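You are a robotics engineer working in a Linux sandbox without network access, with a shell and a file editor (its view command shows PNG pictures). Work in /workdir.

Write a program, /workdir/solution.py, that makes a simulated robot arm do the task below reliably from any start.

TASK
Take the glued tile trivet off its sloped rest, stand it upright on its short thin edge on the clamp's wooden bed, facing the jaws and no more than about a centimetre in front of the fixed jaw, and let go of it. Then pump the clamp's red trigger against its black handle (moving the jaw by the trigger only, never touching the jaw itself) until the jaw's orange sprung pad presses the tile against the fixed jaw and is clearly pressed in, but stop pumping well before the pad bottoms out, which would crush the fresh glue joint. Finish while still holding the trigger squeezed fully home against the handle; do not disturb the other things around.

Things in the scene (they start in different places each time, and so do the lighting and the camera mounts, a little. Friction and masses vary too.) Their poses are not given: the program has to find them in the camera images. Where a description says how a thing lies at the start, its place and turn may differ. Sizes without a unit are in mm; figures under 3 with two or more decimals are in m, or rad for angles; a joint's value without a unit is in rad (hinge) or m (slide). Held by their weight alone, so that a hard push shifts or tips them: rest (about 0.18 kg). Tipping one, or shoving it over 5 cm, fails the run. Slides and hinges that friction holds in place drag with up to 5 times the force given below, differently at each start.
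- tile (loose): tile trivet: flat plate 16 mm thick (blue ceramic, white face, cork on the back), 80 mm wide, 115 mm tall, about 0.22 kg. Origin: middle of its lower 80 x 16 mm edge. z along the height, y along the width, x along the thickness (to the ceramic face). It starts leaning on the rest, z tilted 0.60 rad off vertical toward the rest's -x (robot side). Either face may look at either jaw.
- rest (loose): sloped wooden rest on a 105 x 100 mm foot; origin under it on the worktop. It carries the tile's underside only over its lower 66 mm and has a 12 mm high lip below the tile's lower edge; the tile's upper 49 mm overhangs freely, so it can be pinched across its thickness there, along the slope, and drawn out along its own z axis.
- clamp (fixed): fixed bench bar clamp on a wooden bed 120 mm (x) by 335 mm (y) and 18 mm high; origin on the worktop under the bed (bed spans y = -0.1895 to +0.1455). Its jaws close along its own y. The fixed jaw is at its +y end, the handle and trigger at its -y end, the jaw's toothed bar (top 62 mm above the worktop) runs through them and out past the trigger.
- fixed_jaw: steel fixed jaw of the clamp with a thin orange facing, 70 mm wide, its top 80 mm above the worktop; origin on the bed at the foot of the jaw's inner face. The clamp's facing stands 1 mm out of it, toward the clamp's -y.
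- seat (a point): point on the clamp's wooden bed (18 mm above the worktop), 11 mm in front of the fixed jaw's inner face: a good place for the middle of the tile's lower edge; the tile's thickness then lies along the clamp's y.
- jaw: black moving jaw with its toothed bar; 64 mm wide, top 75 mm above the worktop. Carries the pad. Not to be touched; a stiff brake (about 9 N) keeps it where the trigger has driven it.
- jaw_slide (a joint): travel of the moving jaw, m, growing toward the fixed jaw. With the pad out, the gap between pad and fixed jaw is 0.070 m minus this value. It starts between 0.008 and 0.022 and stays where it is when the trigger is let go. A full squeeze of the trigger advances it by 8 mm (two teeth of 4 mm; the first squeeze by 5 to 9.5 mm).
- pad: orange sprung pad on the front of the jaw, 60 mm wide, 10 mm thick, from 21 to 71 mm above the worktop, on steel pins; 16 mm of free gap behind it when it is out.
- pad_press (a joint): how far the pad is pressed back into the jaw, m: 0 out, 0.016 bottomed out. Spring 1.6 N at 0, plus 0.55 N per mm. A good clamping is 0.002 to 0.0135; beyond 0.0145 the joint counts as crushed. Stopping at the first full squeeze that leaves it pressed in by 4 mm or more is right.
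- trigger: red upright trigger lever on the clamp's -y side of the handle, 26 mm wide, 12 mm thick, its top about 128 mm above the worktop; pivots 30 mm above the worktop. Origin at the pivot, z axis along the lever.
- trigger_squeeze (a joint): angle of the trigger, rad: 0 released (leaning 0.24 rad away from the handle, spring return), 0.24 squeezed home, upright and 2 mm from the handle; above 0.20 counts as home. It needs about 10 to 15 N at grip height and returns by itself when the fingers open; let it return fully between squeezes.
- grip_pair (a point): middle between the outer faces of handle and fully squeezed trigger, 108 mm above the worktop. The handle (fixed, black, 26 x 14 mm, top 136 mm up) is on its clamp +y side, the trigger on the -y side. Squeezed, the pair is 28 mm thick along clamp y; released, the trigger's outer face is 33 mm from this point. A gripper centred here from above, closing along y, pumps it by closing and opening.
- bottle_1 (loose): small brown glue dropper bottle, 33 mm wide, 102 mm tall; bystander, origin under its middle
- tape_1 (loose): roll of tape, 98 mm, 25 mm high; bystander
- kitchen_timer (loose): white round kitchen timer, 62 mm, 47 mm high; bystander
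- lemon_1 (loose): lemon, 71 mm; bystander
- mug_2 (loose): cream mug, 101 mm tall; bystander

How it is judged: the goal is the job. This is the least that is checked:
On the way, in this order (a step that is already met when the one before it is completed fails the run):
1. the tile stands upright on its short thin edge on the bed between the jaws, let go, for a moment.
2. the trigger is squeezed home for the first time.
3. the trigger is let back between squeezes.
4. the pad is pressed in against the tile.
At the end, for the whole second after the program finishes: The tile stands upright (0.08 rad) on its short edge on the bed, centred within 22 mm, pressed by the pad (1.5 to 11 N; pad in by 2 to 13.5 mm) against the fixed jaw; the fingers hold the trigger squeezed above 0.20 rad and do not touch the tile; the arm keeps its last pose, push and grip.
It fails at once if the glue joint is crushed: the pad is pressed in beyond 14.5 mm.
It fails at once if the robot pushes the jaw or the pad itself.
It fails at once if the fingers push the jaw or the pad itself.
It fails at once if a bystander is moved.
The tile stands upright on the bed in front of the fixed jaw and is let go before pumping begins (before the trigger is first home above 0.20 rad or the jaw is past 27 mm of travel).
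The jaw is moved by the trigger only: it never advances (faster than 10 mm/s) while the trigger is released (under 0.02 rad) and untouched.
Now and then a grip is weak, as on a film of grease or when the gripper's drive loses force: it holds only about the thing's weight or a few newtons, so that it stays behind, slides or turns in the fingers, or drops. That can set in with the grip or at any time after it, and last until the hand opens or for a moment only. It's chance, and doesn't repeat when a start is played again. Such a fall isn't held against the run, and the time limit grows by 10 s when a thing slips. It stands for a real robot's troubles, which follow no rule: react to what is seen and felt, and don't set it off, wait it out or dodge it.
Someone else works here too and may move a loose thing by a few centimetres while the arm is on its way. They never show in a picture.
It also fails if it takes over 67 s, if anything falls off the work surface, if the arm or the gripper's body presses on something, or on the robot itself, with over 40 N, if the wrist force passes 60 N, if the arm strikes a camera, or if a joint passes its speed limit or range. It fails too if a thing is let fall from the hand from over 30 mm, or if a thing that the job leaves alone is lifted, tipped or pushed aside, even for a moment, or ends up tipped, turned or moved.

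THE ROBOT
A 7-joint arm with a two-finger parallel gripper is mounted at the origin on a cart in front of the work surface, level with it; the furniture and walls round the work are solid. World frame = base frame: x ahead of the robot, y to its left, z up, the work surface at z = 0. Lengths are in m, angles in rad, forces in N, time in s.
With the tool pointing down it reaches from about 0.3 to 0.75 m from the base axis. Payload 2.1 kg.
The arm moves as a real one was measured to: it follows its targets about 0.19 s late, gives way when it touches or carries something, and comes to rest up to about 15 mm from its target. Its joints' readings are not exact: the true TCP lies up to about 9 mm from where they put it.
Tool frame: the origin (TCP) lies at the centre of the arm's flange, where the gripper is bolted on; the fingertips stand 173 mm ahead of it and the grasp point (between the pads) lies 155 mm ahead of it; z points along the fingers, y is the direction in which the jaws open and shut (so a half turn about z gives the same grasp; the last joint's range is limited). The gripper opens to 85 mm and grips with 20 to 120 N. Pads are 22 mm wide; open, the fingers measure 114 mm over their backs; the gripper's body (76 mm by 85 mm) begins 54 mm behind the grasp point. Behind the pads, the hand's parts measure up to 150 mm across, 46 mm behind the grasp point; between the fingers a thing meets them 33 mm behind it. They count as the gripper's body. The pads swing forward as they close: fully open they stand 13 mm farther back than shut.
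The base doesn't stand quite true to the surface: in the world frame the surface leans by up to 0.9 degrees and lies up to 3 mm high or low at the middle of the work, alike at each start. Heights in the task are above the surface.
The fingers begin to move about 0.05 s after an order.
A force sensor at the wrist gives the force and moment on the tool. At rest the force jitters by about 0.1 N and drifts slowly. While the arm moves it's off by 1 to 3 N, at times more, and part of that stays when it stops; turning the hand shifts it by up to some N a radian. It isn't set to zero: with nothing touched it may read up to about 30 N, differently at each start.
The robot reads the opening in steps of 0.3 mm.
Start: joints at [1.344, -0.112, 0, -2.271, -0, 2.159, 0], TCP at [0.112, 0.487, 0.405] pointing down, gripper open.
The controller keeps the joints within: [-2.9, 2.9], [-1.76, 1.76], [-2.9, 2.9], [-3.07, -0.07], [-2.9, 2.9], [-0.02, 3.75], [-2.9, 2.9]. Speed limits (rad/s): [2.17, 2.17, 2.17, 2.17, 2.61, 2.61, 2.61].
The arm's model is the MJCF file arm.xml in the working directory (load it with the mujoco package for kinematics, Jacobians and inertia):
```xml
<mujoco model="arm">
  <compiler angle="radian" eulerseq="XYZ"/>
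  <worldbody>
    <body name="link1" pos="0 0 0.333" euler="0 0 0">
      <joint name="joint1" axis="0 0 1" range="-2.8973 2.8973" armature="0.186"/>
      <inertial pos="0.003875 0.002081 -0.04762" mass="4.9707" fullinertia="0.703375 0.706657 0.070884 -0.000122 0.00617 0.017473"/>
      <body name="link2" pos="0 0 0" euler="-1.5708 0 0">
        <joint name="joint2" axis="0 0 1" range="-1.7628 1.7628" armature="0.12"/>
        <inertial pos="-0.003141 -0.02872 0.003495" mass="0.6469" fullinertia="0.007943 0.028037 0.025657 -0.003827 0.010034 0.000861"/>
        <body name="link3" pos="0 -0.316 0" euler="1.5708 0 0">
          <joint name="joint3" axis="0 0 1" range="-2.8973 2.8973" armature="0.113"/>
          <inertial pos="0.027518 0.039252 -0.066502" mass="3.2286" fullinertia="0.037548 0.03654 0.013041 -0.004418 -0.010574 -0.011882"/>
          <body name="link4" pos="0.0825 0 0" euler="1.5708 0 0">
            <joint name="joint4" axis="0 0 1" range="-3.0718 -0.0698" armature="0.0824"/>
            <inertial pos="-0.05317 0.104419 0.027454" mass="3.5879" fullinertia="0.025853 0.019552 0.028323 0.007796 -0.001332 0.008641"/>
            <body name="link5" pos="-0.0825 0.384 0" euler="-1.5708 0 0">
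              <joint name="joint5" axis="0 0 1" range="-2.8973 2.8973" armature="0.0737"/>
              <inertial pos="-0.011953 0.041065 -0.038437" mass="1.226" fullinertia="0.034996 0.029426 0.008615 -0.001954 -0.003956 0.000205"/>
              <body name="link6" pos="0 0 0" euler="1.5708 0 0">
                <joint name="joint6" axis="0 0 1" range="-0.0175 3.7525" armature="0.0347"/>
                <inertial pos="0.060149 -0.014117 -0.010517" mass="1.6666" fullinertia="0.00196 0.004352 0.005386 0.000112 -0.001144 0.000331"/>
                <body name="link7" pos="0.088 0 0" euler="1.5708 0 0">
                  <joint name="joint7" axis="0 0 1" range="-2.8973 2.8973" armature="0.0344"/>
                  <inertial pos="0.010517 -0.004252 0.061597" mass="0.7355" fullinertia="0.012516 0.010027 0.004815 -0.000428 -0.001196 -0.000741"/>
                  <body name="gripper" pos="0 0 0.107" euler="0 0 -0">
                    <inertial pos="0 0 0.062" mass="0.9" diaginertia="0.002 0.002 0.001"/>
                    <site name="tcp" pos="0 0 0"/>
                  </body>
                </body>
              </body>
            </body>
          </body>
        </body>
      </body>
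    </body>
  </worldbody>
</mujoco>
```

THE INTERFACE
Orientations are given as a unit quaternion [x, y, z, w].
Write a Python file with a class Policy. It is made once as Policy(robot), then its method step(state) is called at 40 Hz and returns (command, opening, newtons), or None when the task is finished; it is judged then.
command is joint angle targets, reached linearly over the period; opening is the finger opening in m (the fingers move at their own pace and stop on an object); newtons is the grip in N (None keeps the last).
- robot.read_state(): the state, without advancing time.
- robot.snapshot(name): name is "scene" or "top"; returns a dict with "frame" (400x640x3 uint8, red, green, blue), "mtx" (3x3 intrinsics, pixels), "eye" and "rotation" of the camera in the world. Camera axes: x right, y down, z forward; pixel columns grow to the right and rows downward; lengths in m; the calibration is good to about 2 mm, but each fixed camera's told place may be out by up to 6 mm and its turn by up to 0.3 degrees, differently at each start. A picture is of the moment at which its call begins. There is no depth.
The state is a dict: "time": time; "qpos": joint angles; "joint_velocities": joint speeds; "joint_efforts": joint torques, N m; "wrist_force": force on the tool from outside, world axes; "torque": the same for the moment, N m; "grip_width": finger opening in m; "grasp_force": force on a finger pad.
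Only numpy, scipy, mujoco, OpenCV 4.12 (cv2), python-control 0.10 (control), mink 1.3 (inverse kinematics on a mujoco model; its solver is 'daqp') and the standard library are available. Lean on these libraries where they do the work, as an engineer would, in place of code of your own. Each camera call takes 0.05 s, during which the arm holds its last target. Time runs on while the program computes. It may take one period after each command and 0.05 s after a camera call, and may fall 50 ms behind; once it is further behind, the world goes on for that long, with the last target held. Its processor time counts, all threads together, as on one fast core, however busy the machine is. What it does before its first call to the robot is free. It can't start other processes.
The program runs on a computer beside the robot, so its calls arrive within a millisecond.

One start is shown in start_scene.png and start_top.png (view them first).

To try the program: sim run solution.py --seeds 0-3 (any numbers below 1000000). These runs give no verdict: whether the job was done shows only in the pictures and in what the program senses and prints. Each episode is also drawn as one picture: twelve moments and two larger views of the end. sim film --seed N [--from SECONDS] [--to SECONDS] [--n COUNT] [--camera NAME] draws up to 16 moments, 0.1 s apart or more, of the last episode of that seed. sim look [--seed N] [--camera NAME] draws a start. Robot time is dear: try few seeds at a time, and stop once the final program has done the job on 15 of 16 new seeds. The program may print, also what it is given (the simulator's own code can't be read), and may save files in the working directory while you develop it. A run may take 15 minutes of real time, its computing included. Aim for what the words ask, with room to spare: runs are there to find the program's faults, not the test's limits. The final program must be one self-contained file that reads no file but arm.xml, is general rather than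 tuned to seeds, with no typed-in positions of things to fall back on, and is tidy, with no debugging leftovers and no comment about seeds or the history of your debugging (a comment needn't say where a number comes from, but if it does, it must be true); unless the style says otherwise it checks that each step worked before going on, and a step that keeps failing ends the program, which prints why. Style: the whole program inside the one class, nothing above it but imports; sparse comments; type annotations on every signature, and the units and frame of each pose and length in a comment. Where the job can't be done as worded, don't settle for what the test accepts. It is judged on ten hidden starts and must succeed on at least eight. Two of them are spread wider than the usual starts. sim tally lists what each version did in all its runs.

View /workdir/start_scene.png

View /workdir/start_top.png

```bash
cd /workdir; ls -la; sim --help; sim run --help; sim look --help; sim film --help; nproc; python -V
```

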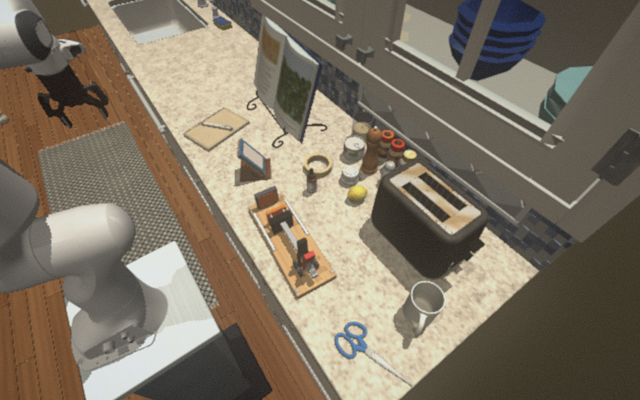

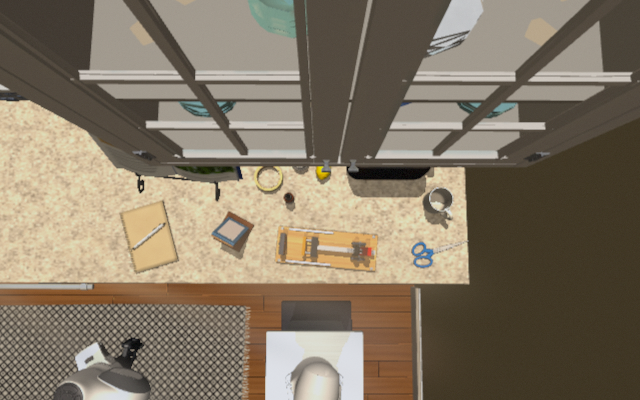

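```text
total 836
drwxr-xr-x  3 agent agent   4096 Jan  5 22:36 .
drwxr-xr-x 23 root  root    4096 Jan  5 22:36 ..
-rw-r--r--  1 agent agent   2528 Jan  1  1970 arm.xml
drwxr-xr-x  2 agent agent   4096 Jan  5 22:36 pics
-rw-r--r--  1 agent agent 450270 Jan  1  1970 start_scene.png
-rw-r--r--  1 agent agent 387715 Jan  1  1970 start_top.png
usage: sim [-h] {run,look,film,tally} ...

positional arguments:
  {run,look,film,tally}

options:
  -h, --help            show this help message and exit
usage: sim run [-h] [--seeds SEEDS] [--film] program

positional arguments:
  program

options:
  -h, --help     show this help message and exit
  --seeds SEEDS
  --film
usage: sim look [-h] [--seed SEED] [--camera CAMERA]

options:
  -h, --help       show this help message and exit
  --seed SEED
  --camera CAMERA
usage: sim film [-h] [--seed SEED] [--from START] [--to STOP] [--n N]
                [--camera CAMERA]

options:
  -h, --help       show this help message and exit
  --seed SEED
  --from START
  --to STOP
  --n N
  --camera CAMERA
4
Python 3.13.15
```

```bash
cd /workdir; mkdir -p data; cat > grab.py <<'E'
import numpy as np, pickle, time, os
class Policy:
    def __init__(s, robot):
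        s.r=robot
    def step(s, st):
        d={n:[s.r.snapshot(n) for _ in range(3)] for n in("scene","top")}
        d['st']=st
        tag="%.5f"%d['top'][0]['eye'][0]
        pickle.dump(d,open(f"data/g_{tag}.pkl","wb"))
        print("TAG",tag)
        for n in("scene","top"): print(n,{k:np.round(v,4).tolist() for k,v in d[n][0].items() if k!='frame'})
        print(st)
        return None
E
time sim run grab.py --seeds 0-3; ls data pics; sim tally
```

```bash
cd /workdir; sim look --seed 1; sim look --seed 1 --camera foo; ls pics
```

```text
seed 0: ran (1.6 s)
  peaks (forces smoothed over 0.04 s; joint_speed as a share of its limit): {'wrist_N': 0.05, 'joint_speed': 0.0}
  printed:
    TAG 0.41255
    scene {'mtx': [[322.88, 0.0, 321.0413], [0.0, 322.88, 201.9211], [0.0, 0.0, 1.0]], 'eye': [0.201, -0.5175, 0.7765], 'rotation': [0.8871, -0.3095, 0.0967, -0.3285]}
    top {'mtx': [[452.221, 0.0, 319.8371], [0.0, 452.221, 198.9993], [0.0, 0.0, 1.0]], 'eye': [0.4125, -0.024, 1.5137], 'rotation': [0.7069, -0.7052, 0.0363, -0.0398]}
    {'time': 0.0, 'qpos': array([ 1.34398221e+00, -1.10629574e-01,  3.42027313e-05, -2.27078126e+00,
           -1.10845442e-07,  2.15906483e+00,  3.36010305e-05]), 'joint_velocities': array([-0.00333958, -0.0012379 , -0.00295483, -0.00010087,  0.00117954,
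            0.00492445,  0.0007383 ]), 'joint_efforts': array([ -0.21461405, -26.41387976,  -0.35157247,  22.51096129,
             0.57631428,   2.48101502,   0.04923253]), 'wrist_force': array([  8.55216979,  16.759515  , -28.09274293]), 'torque': array([ 0.43951939, -0.54333815, -0.19354602]), 'grasp_force': 0.0, 'grip_width': 0.085374}
seed 1: ran (1.6 s)
  peaks (forces smoothed over 0.04 s; joint_speed as a share of its limit): {'wrist_N': 0.05, 'joint_speed': 0.0}
  printed:
    TAG 0.41229
    scene {'mtx': [[322.88, 0.0, 321.0413], [0.0, 322.88, 201.9211], [0.0, 0.0, 1.0]], 'eye': [0.2172, -0.4992, 0.7792], 'rotation': [0.8865, -0.3054, 0.1073, -0.3306]}
    top {'mtx': [[452.221, 0.0, 319.8371], [0.0, 452.221, 198.9993], [0.0, 0.0, 1.0]], 'eye': [0.4123, -0.0346, 1.5091], 'rotation': [-0.6996, 0.7133, -0.0294, 0.0307]}
    {'time': 0.0, 'qpos': array([ 1.34400378e+00, -1.10609811e-01,  4.12831617e-06, -2.27080272e+00,
            5.98102361e-06,  2.15912187e+00, -9.02391781e-06]), 'joint_velocities': array([-2.84692225e-03,  1.32614134e-05,  3.47280493e-03,  2.81364756e-03,
            1.60244093e-03,  2.36718985e-03,  1.70349780e-03]), 'joint_efforts': array([ -0.21236151, -26.3971187 ,  -0.34351482,  22.53091345,
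             0.59124482,   2.48745244,   0.0489701 ]), 'wrist_force': array([  2.58479743, -15.74757867,  -7.23789463]), 'torque': array([-0.18208303,  0.03021123, -0.15797361]), 'grasp_force': 0.0, 'grip_width': 0.085374}
seed 2: ran (1.6 s)
  peaks (forces smoothed over 0.04 s; joint_speed as a share of its limit): {'wrist_N': 0.05, 'joint_speed': 0.0}
  printed:
    TAG 0.39875
    scene {'mtx': [[322.88, 0.0, 321.0413], [0.0, 322.88, 201.9211], [0.0, 0.0, 1.0]], 'eye': [0.1964, -0.5179, 0.7851], 'rotation': [0.8906, -0.3007, 0.1056, -0.3244]}
    top {'mtx': [[452.221, 0.0, 319.8371], [0.0, 452.221, 198.9993], [0.0, 0.0, 1.0]], 'eye': [0.3988, -0.0424, 1.5381], 'rotation': [-0.6955, 0.7166, -0.0331, 0.0408]}
    {'time': 0.0, 'qpos': array([ 1.34403281e+00, -1.10609073e-01,  1.79981007e-05, -2.27078327e+00,
           -1.74812620e-05,  2.15913917e+00,  5.34791507e-06]), 'joint_velocities': array([ 0.00212956,  0.00135745,  0.0018543 , -0.00255698,  0.00118655,
            0.00064817,  0.00066209]), 'joint_efforts': array([ -0.21491643, -26.41250345,  -0.36856555,  22.51077847,
             0.58090615,   2.48215257,   0.0311028 ]), 'wrist_force': array([ -0.63654265,  -6.18970791, -24.04728844]), 'torque': array([ 0.16114919,  0.35602821, -0.0980726 ]), 'grasp_force': 0.0, 'grip_width': 0.085374}
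seed 3: ran (1.6 s)
  peaks (forces smoothed over 0.04 s; joint_speed as a share of its limit): {'wrist_N': 0.05, 'joint_speed': 0.0}
  printed:
    TAG 0.41397
    scene {'mtx': [[322.88, 0.0, 321.0413], [0.0, 322.88, 201.9211], [0.0, 0.0, 1.0]], 'eye': [0.206, -0.5062, 0.7894], 'rotation': [0.8959, -0.2777, 0.1074, -0.3296]}
    top {'mtx': [[452.221, 0.0, 319.8371], [0.0, 452.221, 198.9993], [0.0, 0.0, 1.0]], 'eye': [0.414, -0.0428, 1.5329], 'rotation': [-0.7018, 0.7109, -0.0292, 0.0358]}
    {'time': 0.0, 'qpos': array([ 1.34401189e+00, -1.10612953e-01, -3.54096914e-06, -2.27078572e+00,
            3.50053283e-05,  2.15911051e+00,  1.21479972e-05]), 'joint_velocities': array([ 0.00037099,  0.00202236, -0.00082953, -0.00177257, -0.00044566,
           -0.00223995,  0.00022274]), 'joint_efforts': array([ -0.19789958, -26.4053459 ,  -0.35981478,  22.49547138,
             0.5804704 ,   2.49188111,   0.0524682 ]), 'wrist_force': array([ 7.84073161, -0.16784527,  0.46596508]), 'torque': array([-0.00251233, -0.10732116, -0.06813802]), 'grasp_force': 0.0, 'grip_width': 0.085374}
4 run
data:
g_0.39875.pkl
g_0.41229.pkl
g_0.41255.pkl
g_0.41397.pkl

pics:
version 1, grab.py: 4 runs, on seeds 0-3; peak wrist force 0 N, highest fall 0 mm, largest shift of a thing to be left alone 0 mm
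The program as it stands hasn't run.

real	0m9.662s
user	0m0.021s
sys	0m0.008s
```

```text
picture: /workdir/pics/look_1.png
look_1.png
refused: cameras: scene, top
```

```bash
cd /workdir; cat > getd.sh <<'E'
sim run grab.py --seeds $1 > /tmp/o.txt
python - <<'P'
import re,os
t=open('/tmp/o.txt').read()
for s,tag in re.findall(r'seed (\d+):.*?TAG (\S+)',t,re.S): os.rename(f'data/g_{tag}.pkl',f'data/s{s}.pkl')
P
E
mv data/g_0.41255.pkl data/s0.pkl; mv data/g_0.41229.pkl data/s1.pkl; mv data/g_0.39875.pkl data/s2.pkl; mv data/g_0.41397.pkl data/s3.pkl
bash getd.sh 4-15
cat > v.py <<'E'
import pickle,cv2,numpy as np,sys
from scipy.spatial.transform import Rotation as R
def proj(c,P):
    p=(np.asarray(P)-c['eye'])@R.from_quat(c['rotation']).as_matrix()
    p=p@np.asarray(c['mtx']).T
    return p[...,:2]/p[...,2:]
if __name__=="__main__":
  for cam,(w,h),k in(('top',(300,140),1.6),('scene',(240,220),2)):
    ims=[]
    for s in range(16):
        c=pickle.load(open(f'data/s{s}.pkl','rb'))[cam][0]
        u=proj(c,[.45,0,0])
        im=cv2.getRectSubPix(c['frame'],(w,h),(int(u[0])+.5,int(u[1])+.5))
        ims.append(cv2.resize(im,None,fx=k,fy=k,interpolation=cv2.INTER_CUBIC))
    cv2.imwrite(f'pics/all_{cam}.png',np.vstack([np.hstack(ims[i*4:i*4+4]) for i in range(4)])[...,::-1])
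E
python v.py
```

View /workdir/pics/all_top.png

View /workdir/pics/all_scene.png

View /workdir/pics/look_1.png

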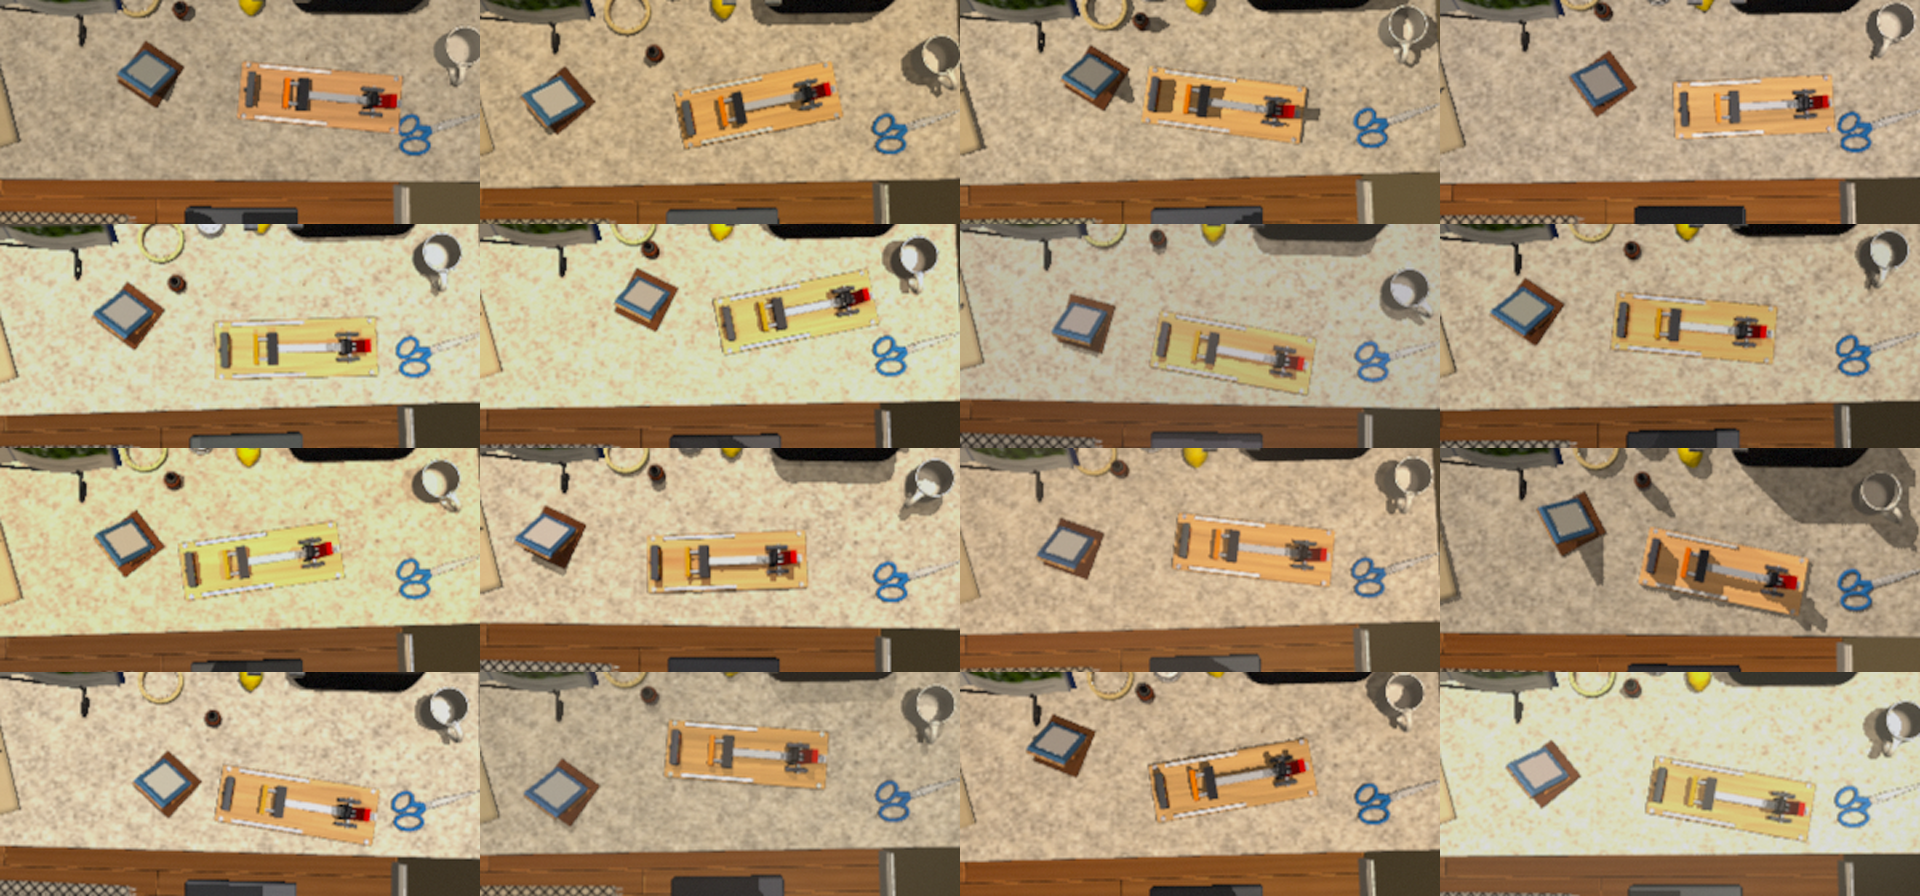

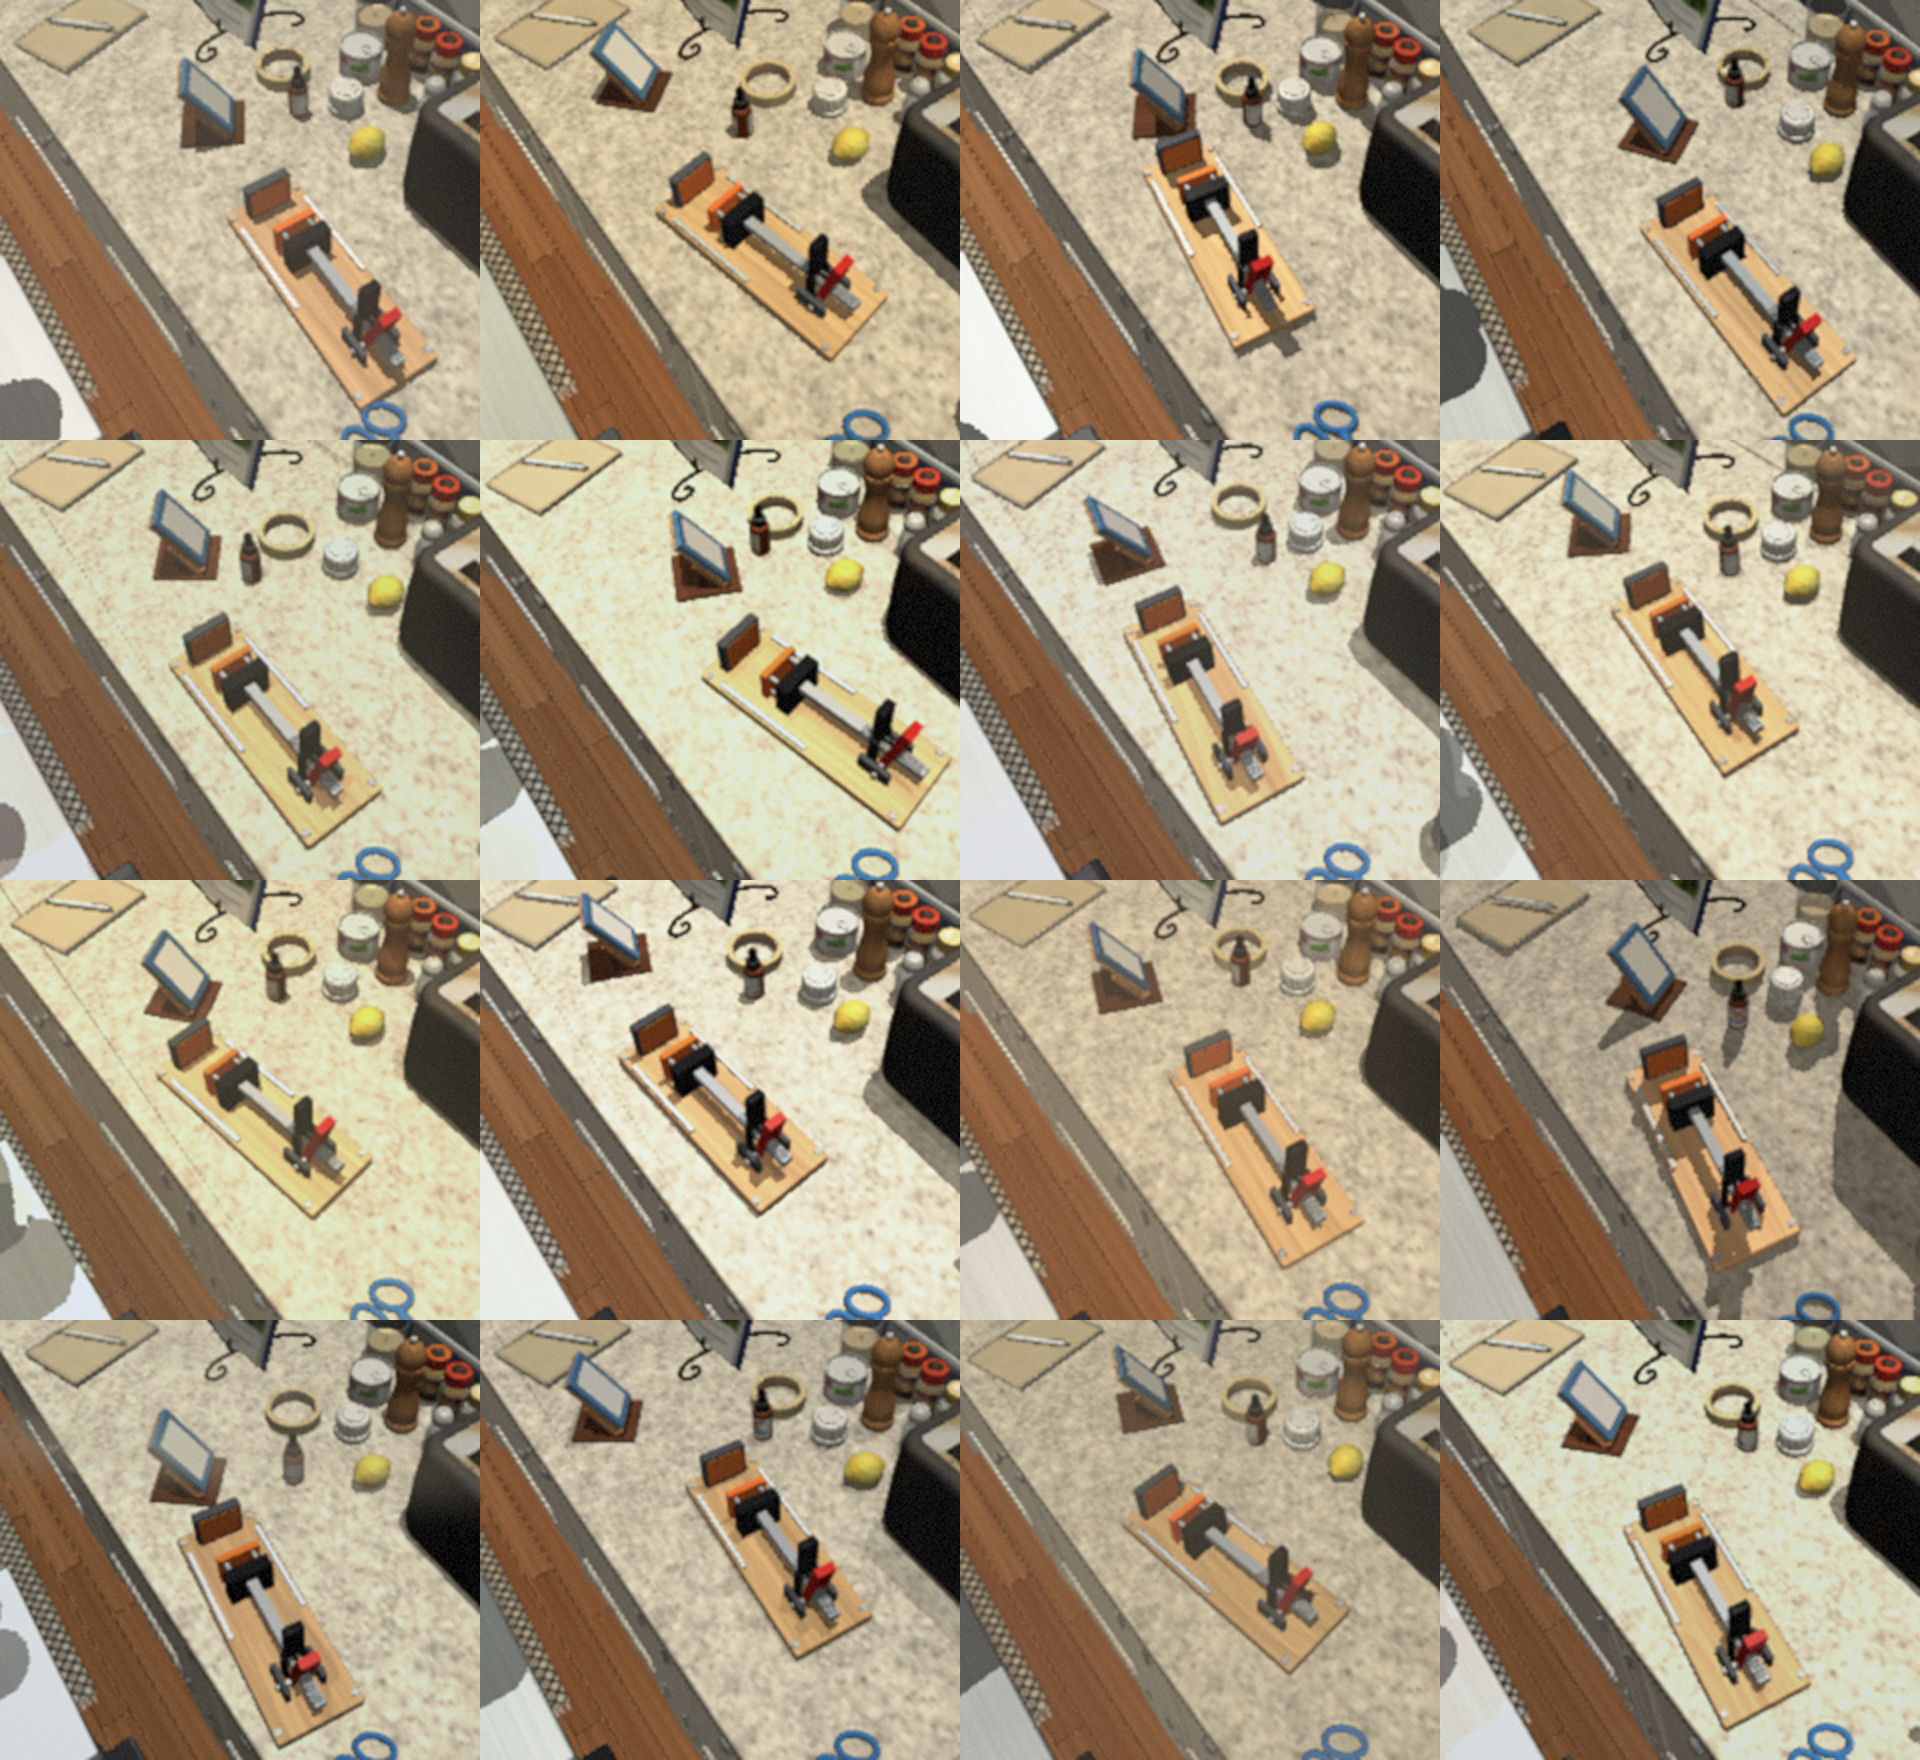

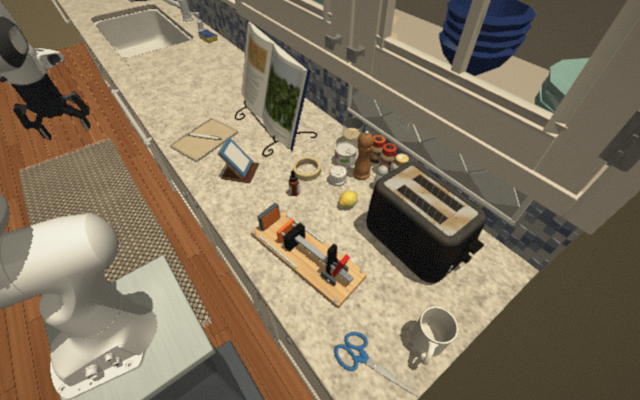

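```bash
cd /workdir; cat > z.py <<'E'
from v import *
rows=[]
for s in (9,3):
    d=pickle.load(open(f'data/s{s}.pkl','rb'))
    c=d['top'][0]; print(np.std(d['top'][0]['frame'].astype(float)-d['top'][1]['frame'])/1.41)
    f=np.mean([x['frame'] for x in d['top']],0).astype(np.uint8)
    u=proj(c,[.43,0.09 if s==9 else -.03,0]).astype(int)
    rows.append(cv2.resize(f[u[1]-40:u[1]+35,u[0]-100:u[0]+100],None,fx=9,fy=9,interpolation=cv2.INTER_NEAREST))
cv2.imwrite('pics/z1.png',np.vstack(rows)[...,::-1])
rows=[]
for s in (1,3):
    d=pickle.load(open(f'data/s{s}.pkl','rb'))
    c=d['scene'][0]
    f=np.mean([x['frame'] for x in d['scene']],0).astype(np.uint8)
    u=proj(c,[.45,0.0,0]).astype(int)+(0 if s==1 else 15)
    rows.append(cv2.resize(f[u[1]-105:u[1]+90,u[0]-70:u[0]+90],None,fx=6,fy=6,interpolation=cv2.INTER_CUBIC))
cv2.imwrite('pics/z2.png',np.hstack(rows)[...,::-1])
E
python z.py
```

View /workdir/pics/z1.png

View /workdir/pics/z2.png

```text
1.143061044892333
1.1249322963446717
```

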